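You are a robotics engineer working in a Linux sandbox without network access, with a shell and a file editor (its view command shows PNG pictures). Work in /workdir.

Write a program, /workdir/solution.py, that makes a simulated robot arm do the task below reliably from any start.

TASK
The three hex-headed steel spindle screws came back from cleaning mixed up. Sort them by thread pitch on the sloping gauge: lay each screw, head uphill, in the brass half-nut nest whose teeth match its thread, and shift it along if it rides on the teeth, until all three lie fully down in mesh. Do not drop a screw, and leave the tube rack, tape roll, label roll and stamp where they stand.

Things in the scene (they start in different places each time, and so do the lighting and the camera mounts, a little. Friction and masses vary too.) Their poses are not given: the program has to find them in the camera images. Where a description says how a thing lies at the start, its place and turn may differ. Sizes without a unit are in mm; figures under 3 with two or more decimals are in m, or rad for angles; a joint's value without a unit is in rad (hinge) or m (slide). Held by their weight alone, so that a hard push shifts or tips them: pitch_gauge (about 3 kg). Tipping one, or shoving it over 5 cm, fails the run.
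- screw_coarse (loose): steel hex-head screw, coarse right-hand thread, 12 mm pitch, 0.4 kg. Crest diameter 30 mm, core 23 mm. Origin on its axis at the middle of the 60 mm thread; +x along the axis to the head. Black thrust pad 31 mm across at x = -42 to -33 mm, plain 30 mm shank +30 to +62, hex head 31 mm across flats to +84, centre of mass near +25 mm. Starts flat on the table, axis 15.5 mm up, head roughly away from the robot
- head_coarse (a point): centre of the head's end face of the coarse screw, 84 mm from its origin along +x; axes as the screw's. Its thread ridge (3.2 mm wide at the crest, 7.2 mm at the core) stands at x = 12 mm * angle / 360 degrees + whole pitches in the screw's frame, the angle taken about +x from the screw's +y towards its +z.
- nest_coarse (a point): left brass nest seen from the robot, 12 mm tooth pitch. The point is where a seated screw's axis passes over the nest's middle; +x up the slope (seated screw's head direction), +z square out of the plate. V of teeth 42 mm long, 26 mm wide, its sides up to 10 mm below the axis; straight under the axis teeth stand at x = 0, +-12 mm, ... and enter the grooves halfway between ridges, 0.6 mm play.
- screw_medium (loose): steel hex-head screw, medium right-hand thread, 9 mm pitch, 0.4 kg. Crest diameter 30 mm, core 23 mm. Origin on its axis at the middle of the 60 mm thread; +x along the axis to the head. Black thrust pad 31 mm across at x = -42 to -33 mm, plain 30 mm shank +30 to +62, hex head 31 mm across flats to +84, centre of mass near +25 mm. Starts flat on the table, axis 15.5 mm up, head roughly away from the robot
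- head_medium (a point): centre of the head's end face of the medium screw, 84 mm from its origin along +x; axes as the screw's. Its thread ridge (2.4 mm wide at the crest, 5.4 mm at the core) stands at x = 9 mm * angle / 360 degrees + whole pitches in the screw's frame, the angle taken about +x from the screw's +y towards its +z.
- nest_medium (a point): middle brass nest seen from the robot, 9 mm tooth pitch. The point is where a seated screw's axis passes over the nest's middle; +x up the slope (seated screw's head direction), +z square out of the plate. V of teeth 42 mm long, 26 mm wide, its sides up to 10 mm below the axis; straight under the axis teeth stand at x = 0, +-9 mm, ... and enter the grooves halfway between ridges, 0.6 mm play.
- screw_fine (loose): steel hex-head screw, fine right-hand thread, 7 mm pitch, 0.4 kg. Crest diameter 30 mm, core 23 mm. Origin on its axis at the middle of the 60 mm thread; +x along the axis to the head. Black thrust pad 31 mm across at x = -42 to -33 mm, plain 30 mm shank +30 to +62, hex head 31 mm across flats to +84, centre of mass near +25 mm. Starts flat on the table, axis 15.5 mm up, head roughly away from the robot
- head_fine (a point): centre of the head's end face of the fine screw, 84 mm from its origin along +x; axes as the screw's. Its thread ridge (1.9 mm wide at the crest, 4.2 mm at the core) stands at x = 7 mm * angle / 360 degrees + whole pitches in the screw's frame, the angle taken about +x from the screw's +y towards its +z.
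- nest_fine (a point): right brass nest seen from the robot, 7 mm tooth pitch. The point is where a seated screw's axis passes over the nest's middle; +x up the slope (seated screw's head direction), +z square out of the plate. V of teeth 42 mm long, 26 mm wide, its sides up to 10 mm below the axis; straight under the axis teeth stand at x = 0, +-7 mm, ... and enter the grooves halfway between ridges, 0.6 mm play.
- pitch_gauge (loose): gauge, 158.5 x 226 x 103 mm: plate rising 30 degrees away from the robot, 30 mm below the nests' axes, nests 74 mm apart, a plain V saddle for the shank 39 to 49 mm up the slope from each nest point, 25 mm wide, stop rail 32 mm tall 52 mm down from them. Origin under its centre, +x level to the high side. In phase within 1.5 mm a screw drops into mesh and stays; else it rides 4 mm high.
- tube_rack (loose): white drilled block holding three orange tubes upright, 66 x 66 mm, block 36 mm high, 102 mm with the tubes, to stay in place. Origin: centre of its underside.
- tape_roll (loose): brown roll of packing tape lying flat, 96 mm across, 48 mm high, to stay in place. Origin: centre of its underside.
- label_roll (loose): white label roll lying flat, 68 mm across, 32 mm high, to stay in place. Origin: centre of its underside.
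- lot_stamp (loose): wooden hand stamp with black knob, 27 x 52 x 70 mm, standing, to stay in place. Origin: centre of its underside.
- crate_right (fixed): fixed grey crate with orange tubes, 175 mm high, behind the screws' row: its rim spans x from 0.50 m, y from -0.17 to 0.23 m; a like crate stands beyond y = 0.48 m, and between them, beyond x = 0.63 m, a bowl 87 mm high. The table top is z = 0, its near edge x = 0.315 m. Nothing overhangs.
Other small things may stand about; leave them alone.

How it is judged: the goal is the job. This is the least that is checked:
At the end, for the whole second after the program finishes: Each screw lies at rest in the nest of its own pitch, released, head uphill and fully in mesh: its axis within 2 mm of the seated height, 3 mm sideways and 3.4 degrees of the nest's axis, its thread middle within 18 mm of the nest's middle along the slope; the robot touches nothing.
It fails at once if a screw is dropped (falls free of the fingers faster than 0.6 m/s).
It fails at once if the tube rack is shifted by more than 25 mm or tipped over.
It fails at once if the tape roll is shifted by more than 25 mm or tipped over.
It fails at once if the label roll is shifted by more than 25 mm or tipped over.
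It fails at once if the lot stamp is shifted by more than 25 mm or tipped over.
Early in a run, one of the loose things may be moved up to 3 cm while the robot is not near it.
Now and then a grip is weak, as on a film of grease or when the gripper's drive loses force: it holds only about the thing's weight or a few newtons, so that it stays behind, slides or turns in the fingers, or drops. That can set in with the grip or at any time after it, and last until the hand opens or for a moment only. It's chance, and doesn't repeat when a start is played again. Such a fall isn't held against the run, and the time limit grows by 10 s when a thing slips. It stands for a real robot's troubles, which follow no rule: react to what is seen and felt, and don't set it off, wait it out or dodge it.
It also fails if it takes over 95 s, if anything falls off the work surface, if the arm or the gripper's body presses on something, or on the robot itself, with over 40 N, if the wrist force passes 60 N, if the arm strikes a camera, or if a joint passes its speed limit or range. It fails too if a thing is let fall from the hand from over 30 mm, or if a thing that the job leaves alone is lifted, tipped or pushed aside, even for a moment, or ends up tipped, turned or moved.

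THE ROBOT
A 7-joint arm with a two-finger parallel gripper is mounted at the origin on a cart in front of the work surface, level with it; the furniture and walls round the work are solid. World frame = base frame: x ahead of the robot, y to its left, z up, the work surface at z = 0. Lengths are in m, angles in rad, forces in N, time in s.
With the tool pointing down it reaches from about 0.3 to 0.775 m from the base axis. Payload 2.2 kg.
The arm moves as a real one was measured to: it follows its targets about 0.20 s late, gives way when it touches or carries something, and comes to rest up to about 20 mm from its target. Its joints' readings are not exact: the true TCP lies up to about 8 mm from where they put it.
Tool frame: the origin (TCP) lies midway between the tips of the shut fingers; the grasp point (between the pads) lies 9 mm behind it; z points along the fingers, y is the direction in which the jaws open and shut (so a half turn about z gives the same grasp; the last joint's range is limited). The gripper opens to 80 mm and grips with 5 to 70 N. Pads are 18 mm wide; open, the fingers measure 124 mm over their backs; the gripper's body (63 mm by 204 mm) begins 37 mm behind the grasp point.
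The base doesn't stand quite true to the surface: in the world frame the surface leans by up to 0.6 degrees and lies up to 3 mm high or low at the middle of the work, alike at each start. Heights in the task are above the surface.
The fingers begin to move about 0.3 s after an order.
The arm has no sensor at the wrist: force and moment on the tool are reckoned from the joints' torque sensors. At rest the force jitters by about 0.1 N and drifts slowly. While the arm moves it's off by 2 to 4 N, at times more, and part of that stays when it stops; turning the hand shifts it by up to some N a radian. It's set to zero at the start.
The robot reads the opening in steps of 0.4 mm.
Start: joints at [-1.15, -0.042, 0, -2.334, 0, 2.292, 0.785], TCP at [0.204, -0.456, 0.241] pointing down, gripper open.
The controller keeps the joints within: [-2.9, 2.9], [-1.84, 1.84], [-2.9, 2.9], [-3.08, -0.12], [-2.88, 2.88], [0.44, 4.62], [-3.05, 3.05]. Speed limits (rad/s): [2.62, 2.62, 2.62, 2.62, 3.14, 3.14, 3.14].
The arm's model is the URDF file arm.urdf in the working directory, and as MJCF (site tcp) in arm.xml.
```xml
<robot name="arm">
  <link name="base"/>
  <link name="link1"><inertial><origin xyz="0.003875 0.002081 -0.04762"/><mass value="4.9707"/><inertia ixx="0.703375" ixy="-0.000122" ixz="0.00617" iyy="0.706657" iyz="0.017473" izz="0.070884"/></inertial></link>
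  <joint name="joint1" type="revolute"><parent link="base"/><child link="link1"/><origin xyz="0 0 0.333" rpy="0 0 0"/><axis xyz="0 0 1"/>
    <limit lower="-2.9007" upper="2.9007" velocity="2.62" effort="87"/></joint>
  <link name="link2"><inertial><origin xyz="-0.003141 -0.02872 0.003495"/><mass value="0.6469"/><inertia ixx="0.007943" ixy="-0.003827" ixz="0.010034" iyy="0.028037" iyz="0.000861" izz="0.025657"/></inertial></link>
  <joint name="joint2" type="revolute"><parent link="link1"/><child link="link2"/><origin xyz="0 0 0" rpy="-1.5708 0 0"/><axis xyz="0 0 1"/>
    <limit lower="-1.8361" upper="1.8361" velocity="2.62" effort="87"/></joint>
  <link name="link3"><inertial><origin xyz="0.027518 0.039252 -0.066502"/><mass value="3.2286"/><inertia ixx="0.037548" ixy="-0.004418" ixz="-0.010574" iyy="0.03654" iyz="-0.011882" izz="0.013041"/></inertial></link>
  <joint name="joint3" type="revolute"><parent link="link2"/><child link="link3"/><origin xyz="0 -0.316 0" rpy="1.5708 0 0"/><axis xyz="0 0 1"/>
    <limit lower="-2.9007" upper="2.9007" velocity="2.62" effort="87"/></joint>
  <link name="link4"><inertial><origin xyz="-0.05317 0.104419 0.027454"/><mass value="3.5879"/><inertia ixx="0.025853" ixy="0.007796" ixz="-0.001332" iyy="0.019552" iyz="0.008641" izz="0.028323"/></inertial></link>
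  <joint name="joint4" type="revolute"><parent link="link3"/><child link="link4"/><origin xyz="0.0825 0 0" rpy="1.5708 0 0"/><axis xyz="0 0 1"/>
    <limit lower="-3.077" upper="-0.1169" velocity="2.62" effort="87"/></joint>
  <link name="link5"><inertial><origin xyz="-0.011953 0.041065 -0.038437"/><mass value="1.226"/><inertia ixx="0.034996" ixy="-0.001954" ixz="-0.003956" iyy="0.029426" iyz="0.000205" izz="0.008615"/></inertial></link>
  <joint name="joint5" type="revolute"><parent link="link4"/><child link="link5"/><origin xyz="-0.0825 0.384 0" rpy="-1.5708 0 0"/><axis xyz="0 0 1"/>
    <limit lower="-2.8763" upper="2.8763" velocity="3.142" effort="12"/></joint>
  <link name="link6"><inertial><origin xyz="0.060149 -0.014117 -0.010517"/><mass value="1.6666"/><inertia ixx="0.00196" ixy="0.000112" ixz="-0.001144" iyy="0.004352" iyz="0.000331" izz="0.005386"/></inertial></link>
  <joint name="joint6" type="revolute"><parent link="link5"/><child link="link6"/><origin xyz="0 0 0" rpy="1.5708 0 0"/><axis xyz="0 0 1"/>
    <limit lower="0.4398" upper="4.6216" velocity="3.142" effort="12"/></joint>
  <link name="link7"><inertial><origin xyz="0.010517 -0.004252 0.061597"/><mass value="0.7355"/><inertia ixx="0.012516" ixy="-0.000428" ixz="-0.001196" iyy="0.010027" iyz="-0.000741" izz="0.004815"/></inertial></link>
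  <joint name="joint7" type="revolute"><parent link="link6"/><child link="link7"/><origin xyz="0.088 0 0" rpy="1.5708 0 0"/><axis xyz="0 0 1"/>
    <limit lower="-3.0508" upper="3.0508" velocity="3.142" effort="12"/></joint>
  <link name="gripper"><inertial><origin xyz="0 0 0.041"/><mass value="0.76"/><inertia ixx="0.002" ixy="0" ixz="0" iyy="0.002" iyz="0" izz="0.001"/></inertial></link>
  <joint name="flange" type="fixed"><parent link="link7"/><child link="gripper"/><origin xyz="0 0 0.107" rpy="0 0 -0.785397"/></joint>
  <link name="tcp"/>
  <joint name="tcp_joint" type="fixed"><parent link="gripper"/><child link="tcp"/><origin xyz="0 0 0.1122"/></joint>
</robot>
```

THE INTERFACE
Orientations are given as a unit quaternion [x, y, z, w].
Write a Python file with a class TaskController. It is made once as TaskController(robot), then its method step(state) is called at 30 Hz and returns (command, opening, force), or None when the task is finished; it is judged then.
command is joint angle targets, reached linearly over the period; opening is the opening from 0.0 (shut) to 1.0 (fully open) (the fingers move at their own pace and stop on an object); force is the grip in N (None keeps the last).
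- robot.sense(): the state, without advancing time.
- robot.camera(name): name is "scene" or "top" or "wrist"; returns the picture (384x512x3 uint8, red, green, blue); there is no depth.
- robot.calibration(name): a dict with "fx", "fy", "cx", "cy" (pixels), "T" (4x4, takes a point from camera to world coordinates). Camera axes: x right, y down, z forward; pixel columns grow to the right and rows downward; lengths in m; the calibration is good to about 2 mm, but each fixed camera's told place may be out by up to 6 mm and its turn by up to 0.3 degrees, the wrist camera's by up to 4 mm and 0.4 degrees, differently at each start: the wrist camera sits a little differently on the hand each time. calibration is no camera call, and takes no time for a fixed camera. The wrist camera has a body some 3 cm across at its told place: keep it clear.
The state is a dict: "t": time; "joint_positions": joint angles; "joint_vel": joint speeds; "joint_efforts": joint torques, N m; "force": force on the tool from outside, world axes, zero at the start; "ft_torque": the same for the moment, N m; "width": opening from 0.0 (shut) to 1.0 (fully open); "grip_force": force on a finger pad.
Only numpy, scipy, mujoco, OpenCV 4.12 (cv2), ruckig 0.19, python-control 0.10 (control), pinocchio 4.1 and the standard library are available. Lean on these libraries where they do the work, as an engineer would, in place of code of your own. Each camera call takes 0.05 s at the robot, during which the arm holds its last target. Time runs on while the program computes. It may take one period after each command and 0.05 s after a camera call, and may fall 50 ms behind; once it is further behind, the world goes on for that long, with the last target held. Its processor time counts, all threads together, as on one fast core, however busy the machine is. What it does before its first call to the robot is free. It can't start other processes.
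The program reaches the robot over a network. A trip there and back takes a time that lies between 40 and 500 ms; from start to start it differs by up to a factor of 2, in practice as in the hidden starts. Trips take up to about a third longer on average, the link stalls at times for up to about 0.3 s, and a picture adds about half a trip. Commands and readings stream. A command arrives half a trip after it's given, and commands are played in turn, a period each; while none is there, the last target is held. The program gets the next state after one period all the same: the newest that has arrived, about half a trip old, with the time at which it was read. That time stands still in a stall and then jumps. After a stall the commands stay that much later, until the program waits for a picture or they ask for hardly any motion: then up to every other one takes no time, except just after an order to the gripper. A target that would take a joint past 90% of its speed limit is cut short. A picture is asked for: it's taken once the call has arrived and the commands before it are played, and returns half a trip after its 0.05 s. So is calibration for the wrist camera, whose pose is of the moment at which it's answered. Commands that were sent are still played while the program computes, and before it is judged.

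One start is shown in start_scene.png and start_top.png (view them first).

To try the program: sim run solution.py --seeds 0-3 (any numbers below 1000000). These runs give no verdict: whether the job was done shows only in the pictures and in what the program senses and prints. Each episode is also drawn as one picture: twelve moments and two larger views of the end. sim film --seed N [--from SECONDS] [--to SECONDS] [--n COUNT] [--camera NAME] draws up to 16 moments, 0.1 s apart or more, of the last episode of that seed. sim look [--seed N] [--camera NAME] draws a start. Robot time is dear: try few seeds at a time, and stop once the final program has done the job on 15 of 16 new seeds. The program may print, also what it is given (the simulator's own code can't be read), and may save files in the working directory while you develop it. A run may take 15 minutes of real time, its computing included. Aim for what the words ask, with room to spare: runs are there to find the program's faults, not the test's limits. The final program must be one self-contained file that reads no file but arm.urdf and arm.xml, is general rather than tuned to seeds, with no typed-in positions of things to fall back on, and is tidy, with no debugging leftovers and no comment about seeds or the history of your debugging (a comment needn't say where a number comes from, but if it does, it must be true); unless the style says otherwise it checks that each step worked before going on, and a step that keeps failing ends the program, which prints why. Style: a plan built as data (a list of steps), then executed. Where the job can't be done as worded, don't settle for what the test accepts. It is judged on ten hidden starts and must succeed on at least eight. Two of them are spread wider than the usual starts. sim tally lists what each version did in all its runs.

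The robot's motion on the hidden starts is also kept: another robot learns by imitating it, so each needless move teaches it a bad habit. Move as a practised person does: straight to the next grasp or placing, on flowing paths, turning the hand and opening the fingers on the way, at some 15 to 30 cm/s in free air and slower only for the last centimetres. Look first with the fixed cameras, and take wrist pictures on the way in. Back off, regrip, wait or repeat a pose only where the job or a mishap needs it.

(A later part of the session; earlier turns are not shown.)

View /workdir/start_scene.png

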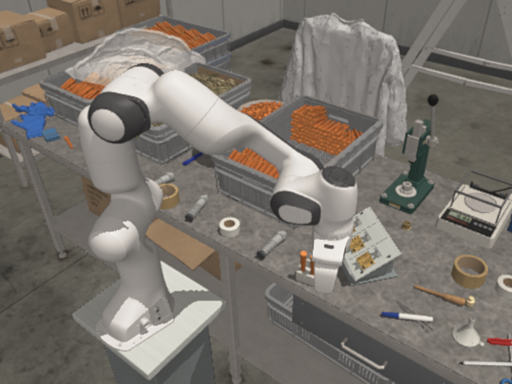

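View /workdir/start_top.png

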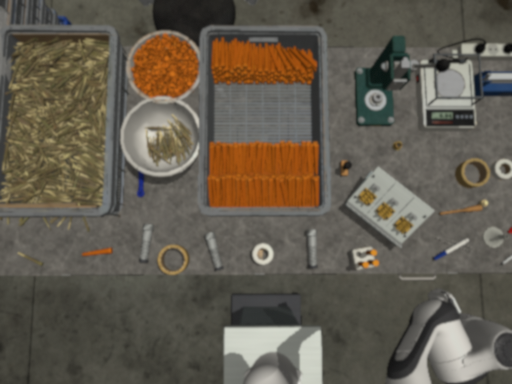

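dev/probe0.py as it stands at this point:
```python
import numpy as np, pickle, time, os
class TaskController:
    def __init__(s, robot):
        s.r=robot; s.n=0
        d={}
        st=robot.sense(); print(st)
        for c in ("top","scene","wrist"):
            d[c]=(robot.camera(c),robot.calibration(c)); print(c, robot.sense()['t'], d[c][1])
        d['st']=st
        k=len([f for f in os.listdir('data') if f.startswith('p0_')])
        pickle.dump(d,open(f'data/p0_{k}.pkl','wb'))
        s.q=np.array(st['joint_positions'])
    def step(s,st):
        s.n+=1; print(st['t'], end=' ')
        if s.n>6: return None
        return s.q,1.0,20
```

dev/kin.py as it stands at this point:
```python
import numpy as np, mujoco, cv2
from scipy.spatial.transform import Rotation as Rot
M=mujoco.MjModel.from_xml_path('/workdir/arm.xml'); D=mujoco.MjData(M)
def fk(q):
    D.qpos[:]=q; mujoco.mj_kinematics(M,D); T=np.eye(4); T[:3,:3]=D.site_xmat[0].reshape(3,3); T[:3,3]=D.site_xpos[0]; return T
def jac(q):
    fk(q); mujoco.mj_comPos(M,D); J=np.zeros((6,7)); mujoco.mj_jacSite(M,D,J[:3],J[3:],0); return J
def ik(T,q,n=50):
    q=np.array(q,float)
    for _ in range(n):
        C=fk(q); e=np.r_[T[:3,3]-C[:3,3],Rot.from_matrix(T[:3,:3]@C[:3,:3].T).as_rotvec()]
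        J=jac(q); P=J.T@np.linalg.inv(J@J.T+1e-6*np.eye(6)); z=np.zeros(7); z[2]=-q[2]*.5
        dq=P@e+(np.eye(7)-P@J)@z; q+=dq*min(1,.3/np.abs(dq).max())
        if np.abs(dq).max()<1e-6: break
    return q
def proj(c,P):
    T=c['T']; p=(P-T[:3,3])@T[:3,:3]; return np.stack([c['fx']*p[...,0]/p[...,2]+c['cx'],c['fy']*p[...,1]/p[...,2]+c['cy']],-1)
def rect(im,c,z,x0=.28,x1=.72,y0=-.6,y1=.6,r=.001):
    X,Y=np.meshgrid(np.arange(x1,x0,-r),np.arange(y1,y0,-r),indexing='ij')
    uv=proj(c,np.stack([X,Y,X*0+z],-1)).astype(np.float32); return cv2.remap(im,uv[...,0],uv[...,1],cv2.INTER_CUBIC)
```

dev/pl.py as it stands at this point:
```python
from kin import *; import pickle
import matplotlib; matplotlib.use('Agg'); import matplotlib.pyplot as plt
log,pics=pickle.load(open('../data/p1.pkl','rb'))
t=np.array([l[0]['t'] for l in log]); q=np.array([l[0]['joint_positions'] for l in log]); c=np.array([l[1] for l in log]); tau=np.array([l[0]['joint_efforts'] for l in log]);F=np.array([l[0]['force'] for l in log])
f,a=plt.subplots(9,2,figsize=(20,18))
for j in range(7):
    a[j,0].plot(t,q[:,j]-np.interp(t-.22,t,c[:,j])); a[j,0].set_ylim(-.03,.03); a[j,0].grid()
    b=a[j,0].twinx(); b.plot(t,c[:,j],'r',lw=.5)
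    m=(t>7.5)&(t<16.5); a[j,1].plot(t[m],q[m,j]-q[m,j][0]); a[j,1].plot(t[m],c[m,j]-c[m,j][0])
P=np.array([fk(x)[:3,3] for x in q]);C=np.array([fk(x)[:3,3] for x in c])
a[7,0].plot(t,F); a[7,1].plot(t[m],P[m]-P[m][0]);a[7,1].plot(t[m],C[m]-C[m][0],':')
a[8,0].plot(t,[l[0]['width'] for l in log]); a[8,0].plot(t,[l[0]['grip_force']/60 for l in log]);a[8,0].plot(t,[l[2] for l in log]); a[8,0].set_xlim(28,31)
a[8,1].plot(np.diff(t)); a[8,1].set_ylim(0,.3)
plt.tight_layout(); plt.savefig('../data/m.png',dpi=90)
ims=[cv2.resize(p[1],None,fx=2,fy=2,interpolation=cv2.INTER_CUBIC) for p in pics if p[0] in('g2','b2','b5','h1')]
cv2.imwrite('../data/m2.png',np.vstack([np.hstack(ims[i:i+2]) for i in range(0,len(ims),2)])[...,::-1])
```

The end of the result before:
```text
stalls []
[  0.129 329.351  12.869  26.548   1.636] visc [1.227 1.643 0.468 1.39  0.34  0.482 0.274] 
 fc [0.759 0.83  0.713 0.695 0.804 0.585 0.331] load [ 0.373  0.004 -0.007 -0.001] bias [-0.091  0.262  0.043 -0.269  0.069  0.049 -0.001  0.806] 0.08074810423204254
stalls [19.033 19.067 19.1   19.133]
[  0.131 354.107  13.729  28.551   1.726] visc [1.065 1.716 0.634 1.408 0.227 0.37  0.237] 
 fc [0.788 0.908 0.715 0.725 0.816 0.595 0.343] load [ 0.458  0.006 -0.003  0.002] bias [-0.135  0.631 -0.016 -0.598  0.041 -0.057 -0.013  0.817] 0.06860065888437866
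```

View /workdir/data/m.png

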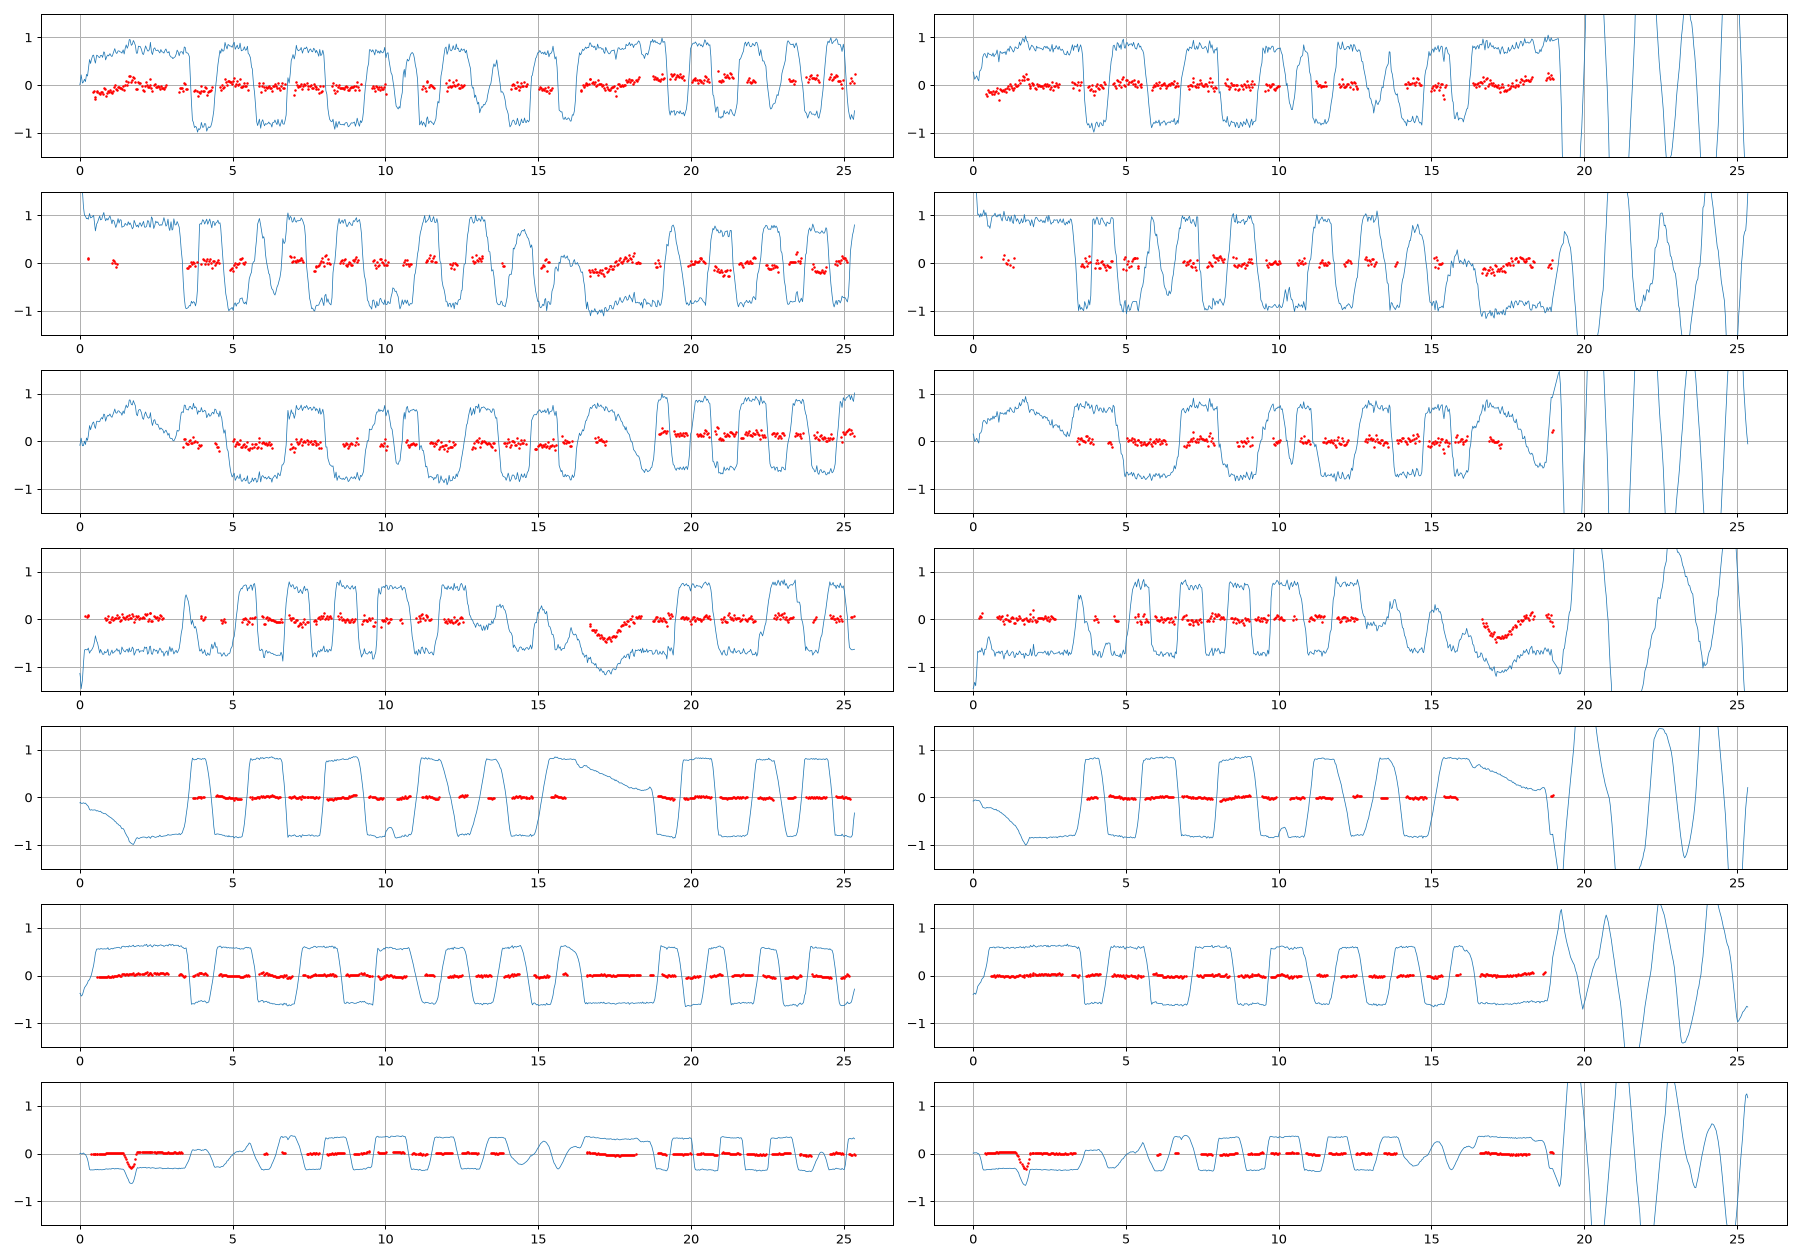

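```bash
cd /workdir; cat > dev/probe0.py <<'E'
import numpy as np, pickle
class TaskController:
    def __init__(s, robot):
        d={'st':robot.sense()}
        for c in ("top","wrist"): d[c]=(robot.camera(c),robot.calibration(c))
        k='%.5f'%d['top'][1]['T'][0,3]; print(k, robot.sense()['t'])
        pickle.dump(d,open(f'data/s_{k}.pkl','wb'))
    def step(s,st): return None
E
sim run dev/probe0.py --seeds 0-15 > data/p0.log; python3 - <<'E'
import re,os
t=open('data/p0.log').read()
for s,k,tt in re.findall(r'seed (\d+): ran.*?printed:\s+(\S+) (\S+)',t,re.S): os.rename(f'data/s_{k}.pkl',f'data/start_{int(s):03d}.pkl'); print(s,tt)
E
cd dev; python3 -c "
from kin import *; import pickle,glob
np.set_printoptions(precision=4,suppress=True,linewidth=150)
ims=[]
for f in sorted(glob.glob('../data/start_*')):
    d=pickle.load(open(f,'rb')); c=d['wrist'][1]; X=np.linalg.inv(fk(d['st']['joint_positions']))@c['T']
    print(X[:3,3],Rot.from_matrix(X[:3,:3]).as_rotvec(),[round(c[k],1) for k in('fx','cx','cy')],d['top'][1]['T'][:3,3])
    ims.append(cv2.resize(d['wrist'][0][254:,130:],None,fx=1.3,fy=1.3))
cv2.imwrite('../data/m.png',np.vstack([np.hstack(ims[i:i+4]) for i in range(0,len(ims),4)])[...,::-1])
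"
```

View /workdir/data/m.png

```text
0 0.3083
1 0.2583
2 0.2583
3 0.2667
4 0.3667
5 0.3833
6 0.375
7 0.375
8 0.3
9 0.3667
10 0.2833
11 0.2667
12 0.3333
13 0.3167
14 0.2917
15 0.2833
[ 0.077  -0.023  -0.0928] [-0.2881 -0.2885  1.551 ] [289.1, 254.3, 190.3] [0.4288 0.054  1.3805]
[ 0.077  -0.023  -0.0928] [-0.2882 -0.2885  1.551 ] [289.1, 254.3, 190.3] [0.4286 0.0434 1.3759]
[ 0.077  -0.023  -0.0928] [-0.2882 -0.2885  1.551 ] [289.1, 254.3, 190.3] [0.415  0.0357 1.4048]
[ 0.077  -0.023  -0.0928] [-0.2882 -0.2885  1.551 ] [289.1, 254.3, 190.3] [0.4302 0.0353 1.3996]
[ 0.077  -0.023  -0.0928] [-0.2882 -0.2885  1.551 ] [289.1, 254.3, 190.3] [0.4307 0.0416 1.3725]
[ 0.077  -0.023  -0.0928] [-0.2881 -0.2885  1.551 ] [289.1, 254.3, 190.3] [0.4053 0.0416 1.4027]
[ 0.077  -0.023  -0.0928] [-0.2882 -0.2885  1.551 ] [289.1, 254.3, 190.3] [0.4131 0.0229 1.4034]
[ 0.077  -0.023  -0.0928] [-0.2881 -0.2885  1.551 ] [289.1, 254.3, 190.3] [0.4299 0.0523 1.3727]
[ 0.077  -0.023  -0.0928] [-0.2882 -0.2885  1.551 ] [289.1, 254.3, 190.3] [0.4042 0.0481 1.3946]
[ 0.077  -0.023  -0.0928] [-0.2882 -0.2885  1.551 ] [289.1, 254.3, 190.3] [0.4029 0.0368 1.3999]
[ 0.077  -0.023  -0.0928] [-0.2881 -0.2885  1.551 ] [289.1, 254.3, 190.3] [0.418  0.0379 1.4063]
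[ 0.077  -0.023  -0.0928] [-0.2882 -0.2885  1.551 ] [289.1, 254.3, 190.3] [0.4061 0.0403 1.374 ]
[ 0.077  -0.023  -0.0928] [-0.2882 -0.2885  1.551 ] [289.1, 254.3, 190.3] [0.4099 0.0339 1.4055]
[ 0.077  -0.023  -0.0928] [-0.2882 -0.2885  1.551 ] [289.1, 254.3, 190.3] [0.429  0.0277 1.3824]
[ 0.077  -0.023  -0.0928] [-0.2882 -0.2885  1.551 ] [289.1, 254.3, 190.3] [0.4049 0.0376 1.374 ]
[ 0.077  -0.023  -0.0928] [-0.2882 -0.2885  1.551 ] [289.1, 254.3, 190.3] [0.4087 0.0262 1.3731]
```

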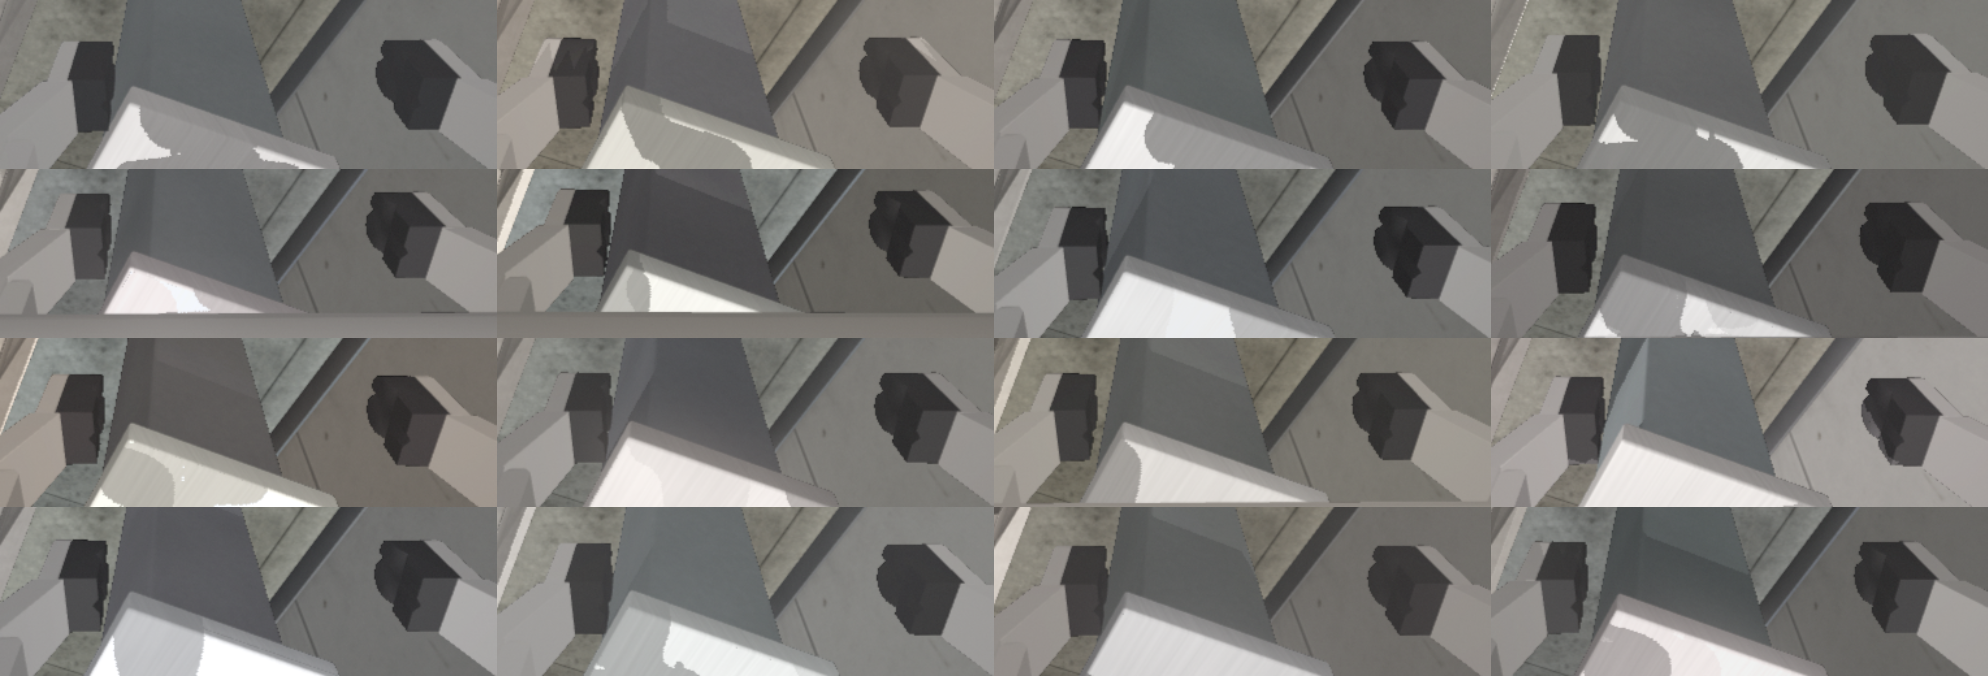

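```bash
cd /workdir; mkdir -p src; cat > src/a_head.py <<'E'
"""Sort three spindle screws by thread pitch into the nests of the sloping gauge.

The top camera gives the layout. The wrist camera, matched against geometric models, gives each screw's
pose, pitch and thread phase and the pose of the gauge, so that a screw is laid down already in phase.
The job is the list of steps PLAN; TaskController runs it and falls back to an earlier step after a mishap.

Lengths are in metres, except in tables that are multiplied by MM. Poses are 4x4 matrices.
"""
import itertools
from collections import namedtuple
from dataclasses import dataclass, field

import cv2
import mujoco
import numpy as np
from scipy.interpolate import BSpline, CubicSpline
from scipy.ndimage import gaussian_filter1d, maximum_filter, maximum_filter1d
from scipy.spatial.transform import Rotation

cv2.setNumThreads(1)

MM = 0.001
DEG = np.pi / 180
DT = 1 / 30

# Screws, in their own frame.
Thread = namedtuple("Thread", "pitch crest root nest_y")   # ridge width at crest and core; nest's place
THREADS = {
    "coarse": Thread(12 * MM, 3.2 * MM, 7.2 * MM, 74 * MM),
    "medium": Thread(9 * MM, 2.4 * MM, 5.4 * MM, 0.0),
    "fine": Thread(7 * MM, 1.9 * MM, 4.2 * MM, -74 * MM),
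}
CREST_R, CORE_R, PAD_R = 15 * MM, 11.5 * MM, 15.5 * MM
PAD_END, PAD_START, THREAD_END, HEAD_START, HEAD_END = np.array([-42, -33, 30, 62, 84]) * MM
SCREW_MASS = 0.4

# The gauge's frame is that of its middle nest.
SLOPE = 30 * DEG
NEST_HEIGHT = 70 * MM
PLATE_Z = -30 * MM

TABLE_EDGE = 0.315
CRATES = [((0.50, -0.17, 0.0), (1.1, 0.23, 0.175)),
          ((0.50, 0.48, 0.0), (1.1, 0.90, 0.175)),
          ((0.63, 0.23, 0.0), (1.1, 0.48, 0.087))]
ROLLS = {"tape": (48 * MM, 48 * MM), "label": (34 * MM, 32 * MM)}   # radius, height
TUBE_TOP = 102 * MM


# ---------------------------------------------------------------- geometry

def pose(position=(0, 0, 0), rotvec=(0, 0, 0)):
    T = np.eye(4)
    T[:3, :3] = cv2.Rodrigues(np.array(rotvec, float))[0]
    T[:3, 3] = position
    return T


def shift(x=0.0, y=0.0, z=0.0):
    return pose((x, y, z))


def turn(x=0.0, y=0.0, z=0.0):
    return pose(rotvec=(x, y, z))


def inv(T):
    return np.linalg.inv(T)


def apply(T, points):
    return points @ T[:3, :3].T + T[:3, 3]


def rotvec(R):
    return Rotation.from_matrix(R[:3, :3]).as_rotvec()


def twist(T):
    return np.r_[T[:3, 3], rotvec(T)]


def heading(T):
    return np.arctan2(T[1, 0], T[0, 0])


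def wrap(value, period):
    return (value + period / 2) % period - period / 2


def grid(*axes):
    return np.stack(np.meshgrid(*axes, indexing="ij"), -1).reshape(-1, len(axes))


def span(half, step):
    return np.arange(-round(half / step), round(half / step) + 1) * step


def unit(vectors):
    return vectors / np.linalg.norm(vectors, axis=-1, keepdims=True)


def smoothstep(u):
    u = np.clip(u, 0, 1)
    return u * u * (3 - 2 * u)


def segment_distance(points, a, b):
    u = np.clip((points - a) @ (b - a) / ((b - a) @ (b - a) + 1e-12), 0, 1)
    return np.linalg.norm(points - a - u[..., None] * (b - a), axis=-1)


def box_distance(points, low, high):
    d = np.abs(points - np.add(low, high) / 2) - np.subtract(high, low) / 2
    return np.linalg.norm(np.maximum(d, 0), axis=-1) + np.minimum(d.max(-1), 0)


def lying(x, y, yaw):
    """Pose of a screw flat on the table."""
    return pose((x, y, PAD_R), (0, 0, yaw))


def screw_ends(T):
    return apply(T, np.array([[PAD_END, 0, 0], [HEAD_END, 0, 0]]))


# ---------------------------------------------------------------- pictures

def sample(image, uv):
    """Bilinear values of an image at the pixel positions uv (..., 2)."""
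    flat = uv.reshape(-1, uv.shape[-2], 2).astype(np.float32)
    values = cv2.remap(image, flat, None, cv2.INTER_LINEAR, borderMode=cv2.BORDER_REPLICATE)
    return values.reshape(uv.shape[:-1] + image.shape[2:])


def blur(image, sigma):
    return cv2.GaussianBlur(image, (0, 0), sigma)


class View:
    """A picture and its camera. Colours are kept as logarithms, so that a contrast is the same in shadow."""

    def __init__(self, image, calibration, T):
        self.log = np.log(image.astype(np.float32) + 8)
        self.K = np.array([[calibration["fx"], 0, calibration["cx"]],
                           [0, calibration["fy"], calibration["cy"]], [0, 0, 1]])
        self.T = T
        self.eye = T[:3, 3]

    def channel(self, red, green, blue):
        return self.log @ np.float32([red, green, blue])

    def grey(self):
        return self.channel(1 / 3, 1 / 3, 1 / 3)

    def project(self, points):
        p = (points - self.eye) @ (self.T[:3, :3] @ self.K.T)
        return p[..., :2] / np.maximum(p[..., 2:], 1e-3)

    def shows(self, uv, border=3):
        rows, columns = self.log.shape[:2]
        return np.all((uv > border) & (uv < (columns - 1 - border, rows - 1 - border)), -1)

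    def onto(self, plane, points):
        """Where points appear, seen from the camera, in the xy plane of the pose `plane`."""
        eye, p = apply(inv(plane), self.eye), apply(inv(plane), points)
        return (eye + (p - eye) * (eye[2] / (eye[2] - p[..., 2:])))[..., :2]


class Chart:
    """A rectangle of a plane as a regular grid, on which pictures are laid out without perspective."""

    def __init__(self, low, high, step):
        self.low, self.step = np.array(low), step
        self.size = tuple(np.round((np.array(high) - low) / step).astype(int) + 1)

    def draw(self, view, image, plane):
        C = inv(view.T) @ plane @ shift(*self.low)
        H = view.K @ np.c_[C[:3, :2] * self.step, C[:3, 3]]
        return cv2.warpPerspective(image, H, self.size, flags=cv2.INTER_LINEAR | cv2.WARP_INVERSE_MAP,
                                   borderMode=cv2.BORDER_REPLICATE)

    def cell(self, xy):
        return (xy - self.low) / self.step

    def place(self, cell):
        return self.low + np.asarray(cell) * self.step

    def places(self):
        return self.place(np.stack(np.meshgrid(*map(np.arange, self.size)), -1))

    def ring_mean(self, image, inner, outer):
        offsets = span(outer, self.step)
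        r = np.hypot(offsets, offsets[:, None])
        kernel = np.clip(np.minimum(r - inner, outer - r) / self.step + 0.5, 0, 1).astype(np.float32)
        return cv2.filter2D(image, -1, kernel / kernel.sum())


def peaks(score, spacing, least):
    """Local maxima above `least`, best first: their (column, row) to a fraction of a cell, and their values."""
    rows, columns = np.nonzero((score == maximum_filter(score, spacing))[1:-1, 1:-1] & (score[1:-1, 1:-1] > least))
    order = np.argsort(-score[rows + 1, columns + 1])
    r, c = rows[order] + 1, columns[order] + 1
    return np.c_[c + vertex(score[r, c - 1], score[r, c], score[r, c + 1]),
                 r + vertex(score[r - 1, c], score[r, c], score[r + 1, c])], score[r, c]


def vertex(before, at, after):
    """Offset of the top of the parabola through three equally spaced values."""
    return np.clip((after - before) / np.maximum(4 * at - 2 * before - 2 * after, 1e-9), -0.5, 0.5)

E
cat > src/b_top.py <<'E'

# ---------------------------------------------------------------- the layout, from the top camera

class TopView:
    """Finds things in the top camera's picture, wherever the crates and the arm do not hide the table."""

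    CHART = Chart((0.28, -0.68), (0.76, 0.68), 3 * MM)
    XY = CHART.places()

    def __init__(self, view, arm_spheres):
        self.view = view
        self.grey, self.warmth = view.grey(), view.channel(0.6, 0.4, -1)
        hidden = np.zeros(self.grey.shape, np.float32)
        for low, high in CRATES:
            corners = view.project(grid(*zip(low, high)))
            cv2.fillConvexPoly(hidden, cv2.convexHull(corners.astype(np.int32)), 1)
        for centre, radius in arm_spheres:
            size = radius * view.K[0, 0] / (view.eye[2] - centre[2])
            cv2.circle(hidden, view.project(centre).astype(int), int(size), 1, -1)
        self.hidden = hidden

    def at(self, image, height):
        return self.CHART.draw(self.view, image, shift(z=height))

    def open_table(self, height):
        return (self.at(self.hidden, height) < 0.5) & (self.XY[..., 0] > TABLE_EDGE)

    def sees(self, xy, radius, height):
        rim = np.c_[xy + grid([-radius, 0, radius], [-radius, 0, radius]), np.full(9, height)]
        return sample(self.hidden, self.view.project(rim)).max() < 0.5

    def gauge(self):
        """Three brass squares in a row on a bright plate; the slope rises away from the robot."""
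        height = NEST_HEIGHT - 17 * MM
        warmth, grey = self.at(self.warmth, height), self.at(self.grey, height)
        brass = self.CHART.ring_mean(warmth, -1, 20 * MM) - self.CHART.ring_mean(warmth, 28 * MM, 40 * MM)
        spots = self.CHART.place(peaks(brass * self.open_table(height), 9, 0.25)[0][:14])
        best, least = None, 0.2
        for a, middle, b in itertools.permutations(spots, 3):
            across = unit(a - b)
            uphill = np.array([across[1], -across[0]])
            misfit = np.linalg.norm((a + b) / 2 - middle) + abs(np.linalg.norm(a - b) / 2 - 74 * MM)
            if uphill @ middle > 0 and misfit < 12 * MM:
                nests = np.array([a, middle, b])
                plate = sample(grey, self.CHART.cell(nests + 62 * MM * uphill)).mean() - np.median(grey)
                score = sample(brass, self.CHART.cell(nests)).min() + min(plate, 0.3) - misfit / 0.1
                if score > least:
                    centre = nests.mean(0) - 10 * MM * uphill
                    best = pose((*centre, NEST_HEIGHT), (0, 0, np.arctan2(*uphill[::-1]))) @ turn(y=-SLOPE)
                    least = score
        return best

    def roll(self, name, allowed):
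        """The tape roll is a brown ring, the label roll a white one."""
        radius, height = ROLLS[name]
        if name == "tape":
            image, wall, least = self.at(self.warmth, height), 10 * MM, 0.12
        else:
            image, wall, least = self.at(self.grey, height), 14 * MM, 0.25
        cells = np.argwhere(allowed & self.open_table(height))[:, ::-1]
        if not len(cells):
            return None
        rough = self.CHART.ring_mean(image, radius - wall, radius) - \
            self.CHART.ring_mean(image, radius + 4 * MM, radius + 14 * MM)
        cells = cells[np.argsort(-rough[cells[:, 1], cells[:, 0]])[:300]]
        angles = np.arange(16) * np.pi / 8
        circle = np.c_[np.cos(angles), np.sin(angles)] / self.CHART.step
        contrast = sample(image, cells[:, None] + circle * (radius - wall / 2)) - \
            sample(image, cells[:, None] + circle * (radius + 9 * MM))
        score = np.sort(contrast, 1)[:, 2:10].mean(1)
        return self.CHART.place(cells[score.argmax()]) if score.max() > least else None

    def tubes(self, allowed):
        """The rack's tubes: three orange columns close together."""
        column = np.min([self.at(self.warmth, z) for z in (TUBE_TOP, 85 * MM, 65 * MM)], 0)
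        column = blur(column - np.median(column), 0.7) * (allowed & self.open_table(TUBE_TOP))
        cells, strength = peaks(column, 7, 0.35)
        spots = self.CHART.place(cells)
        best, least = None, 0
        for trio in map(list, itertools.combinations(range(min(len(spots), 10)), 3)):
            gaps = np.linalg.norm(spots[trio] - np.roll(spots[trio], 1, 0), axis=1)
            if 20 * MM < gaps.min() and gaps.max() < 60 * MM and strength[trio].sum() > least:
                best, least = spots[trio], strength[trio].sum()
        return best

    def screws(self, allowed):
        """Bright colourless bars of a screw's length with a dark end, as (score, pose), best first."""
        height = PAD_R + 4 * MM
        grey, warmth = blur(self.at(self.grey, height), 0.9), self.at(self.warmth, height)
        table = np.median(warmth[self.open_table(height)])
        grey = grey - np.maximum(blur(warmth, 0.9) - table - 0.2, 0)
        raised = grey - self.CHART.ring_mean(grey, 22 * MM, 34 * MM)
        seeds = allowed & self.open_table(height) & (raised > 0.04) & (raised > maximum_filter(raised, 3) - 0.03)
        seeds = self.XY[seeds][np.argsort(-raised[seeds])[:2500]]
        along = np.array([-44, -26, -8, 10, 28, 46]) * MM      # from the middle of the screw's length
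        spots = np.r_[grid(along, [0, -25 * MM, 25 * MM]), np.array([[-60, 0], [-74, 0], [57, 0], [73, 0]]) * MM]
        spots = (spots @ [1, 1j]).astype(np.complex64)

        def rate(centres, yaws):
            z = (self.CHART.cell(centres) @ [1, 1j]).astype(np.complex64)[:, None, None] + \
                np.exp(1j * yaws).astype(np.complex64)[:, None] * (spots / self.CHART.step)
            v = sample(grey, z.reshape(len(centres), -1, 1).view(np.float32)).reshape(z.shape)
            body, left, right = v[..., 0:18:3], v[..., 1:18:3], v[..., 2:18:3]
            pad, past_pad, head, past_head = np.moveaxis(v[..., 18:], -1, 0)
            sides = np.tanh((body - (left + right) / 2 - 0.3 * np.abs(left - right)) / 0.3)
            ends = np.tanh(np.stack([body[..., 0] - pad, body[..., 0] - past_pad, head - past_head]) / 0.3)
            return 0.4 * sides.mean(-1) + 0.2 * sides.min(-1) + 0.2 * ends.mean(0) + 0.2 * ends.min(0) + \
                0.1 * np.tanh((past_pad - pad) / 0.15)

        found = []
        yaws = np.arange(36) * 10 * DEG
        rough = rate(seeds, yaws) if len(seeds) else np.zeros((0, 36))
        while len(found) < 5 and rough.size and rough.max() > 0.2:
            i, j = np.unravel_index(rough.argmax(), rough.shape)
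            centres, near_yaws = seeds[i] + grid(span(6 * MM, MM), span(6 * MM, MM)), yaws[j] + span(8 * DEG, DEG)
            fine = rate(centres, near_yaws)
            k, m = np.unravel_index(fine.argmax(), fine.shape)
            T = lying(*centres[k], near_yaws[m]) @ shift(x=-(PAD_END + HEAD_END) / 2)
            found.append((fine.max(), T))
            rough[segment_distance(seeds, *screw_ends(T)[:, :2]) < 28 * MM] = 0
        return sorted(found, key=lambda item: -item[0])

E
cat > dev/t_top.py <<'E'
import pickle,glob,time,sys
exec(open('src/a_head.py').read()+open('src/b_top.py').read())
np.set_printoptions(precision=3,suppress=True,linewidth=150)
ims=[]
for f in sorted(glob.glob('data/start_*'))[int(sys.argv[1]):int(sys.argv[2])]:
    d=pickle.load(open(f,'rb')); im,c=d['top']; t0=time.process_time()
    v=View(im,c,c['T']); t=TopView(v,[]); XY=t.XY
    g=t.gauge(); row=(XY[...,0]<.62)&(XY[...,1]>-.5)&(XY[...,1]<.62)
    row&=box_distance(apply(inv(g),np.dstack([XY,XY[...,0]*0+.05])),(-.06,-.115,-1),(.09,.115,1))>0
    tp=t.roll('tape',row); lb=t.roll('label',row); tb=t.tubes(row)
    for p,r in((tp,.055),(lb,.04),(tb.mean(0),.05)): row&=np.linalg.norm(XY-p,axis=-1)>r
    sc=t.screws(row)
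    print(f[-7:-4],'%.3f'%(time.process_time()-t0),g[:2,3],round(heading(g)/DEG),np.sort(np.linalg.norm(tb-np.roll(tb,1,0),axis=1)),[(round(float(s),2),round(heading(T)/DEG)) for s,T in sc])
    S=2.4; o=cv2.resize(im,None,fx=S,fy=S,interpolation=cv2.INTER_CUBIC); P=lambda p:((v.project(np.array(p))+.5)*S-.5).round().astype(int)
    for y in(-.074,0,.074): cv2.line(o,*P(apply(g,np.array([[-.021,y,-.02],[.044,y,-.02]]))),(255,0,0),1)
    for p,(r,h) in((tp,ROLLS['tape']),(lb,ROLLS['label'])): a=np.linspace(0,6.28,30); cv2.polylines(o,[P(np.c_[p[0]+r*np.cos(a),p[1]+r*np.sin(a),a*0+h])],1,(0,255,0))
    for p in tb: cv2.circle(o,P([*p,.102]),2,(0,0,255),-1)
    for k,(s,T) in enumerate(sc): e=P(screw_ends(T)); cv2.line(o,*e,(255,0,0) if k<3 else (255,255,0)); cv2.circle(o,e[1],3,(255,0,0))
    ims.append(o[370:680,260:1060][::1,::1])
ims+=[ims[0]*0]*(-len(ims)%3)
cv2.imwrite('data/m.png',np.vstack([np.hstack(ims[i:i+3]) for i in range(0,len(ims),3)])[...,::-1])
E
python3 dev/t_top.py 0 16
```

View /workdir/data/m.png

```text
000 0.291 [ 0.527 -0.352] -40 [0.032 0.033 0.046] [(0.9, 2), (0.9, -40), (0.89, 4), (0.58, -39), (0.45, -106)]
001 0.300 [ 0.501 -0.372] -13 [0.033 0.033 0.045] [(0.76, -4), (0.72, 24), (0.72, 0), (0.48, 43), (0.45, -13)]
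002 0.354 [ 0.51 -0.35] -38 [0.033 0.033 0.047] [(0.94, -16), (0.92, -26), (0.91, 16), (0.64, -31), (0.52, -137)]
003 0.383 [ 0.493 -0.366] -23 [0.033 0.034 0.046] [(0.88, -40), (0.85, 30), (0.85, 42), (0.55, -18), (0.41, -61)]
004 0.363 [ 0.531 -0.335] -38 [0.032 0.033 0.045] [(0.83, 0), (0.76, -27), (0.69, -17), (0.48, 102), (0.46, -100)]
005 0.350 [ 0.528 -0.324] -32 [0.033 0.033 0.046] [(0.87, -12), (0.84, 0), (0.78, 10), (0.57, 139), (0.5, 21)]
006 0.332 [ 0.518 -0.355] -29 [0.033 0.034 0.046] [(0.92, 9), (0.86, 28), (0.84, 0), (0.54, 140), (0.49, -133)]
007 0.365 [ 0.524 -0.319] -34 [0.033 0.033 0.046] [(0.8, 172), (0.75, 7), (0.71, 14), (0.58, 136), (0.46, 176)]
008 0.352 [ 0.502 -0.324] -18 [0.032 0.033 0.046] [(0.95, -30), (0.93, 0), (0.91, 9), (0.54, -14), (0.51, 174)]
009 0.352 [ 0.536 -0.358] -18 [0.033 0.033 0.047] [(0.93, 37), (0.89, -6), (0.84, 11), (0.51, 156), (0.49, 175)]
010 0.323 [ 0.538 -0.353] -36 [0.033 0.033 0.046] [(0.82, 5), (0.82, 35), (0.73, 30), (0.53, -27), (0.49, -108)]
011 0.385 [ 0.491 -0.34 ] -39 [0.033 0.033 0.046] [(1.02, -28), (0.97, -11), (0.94, 10), (0.49, -30), (0.46, 31)]
012 0.391 [ 0.502 -0.311] -35 [0.032 0.033 0.046] [(0.93, -15), (0.92, 5), (0.91, -16), (0.59, -28), (0.48, 176)]
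013 0.337 [ 0.537 -0.321] -33 [0.032 0.033 0.046] [(0.94, -14), (0.91, -145), (0.85, -5), (0.56, -27), (0.42, 55)]
014 0.353 [ 0.528 -0.352] -15 [0.031 0.032 0.047] [(0.95, 137), (0.87, -166), (0.81, -21), (0.56, -100), (0.53, 153)]
015 0.334 [ 0.526 -0.318] -39 [0.032 0.033 0.045] [(0.9, -38), (0.87, 19), (0.83, -167), (0.49, -28), (0.4, -130)]
```

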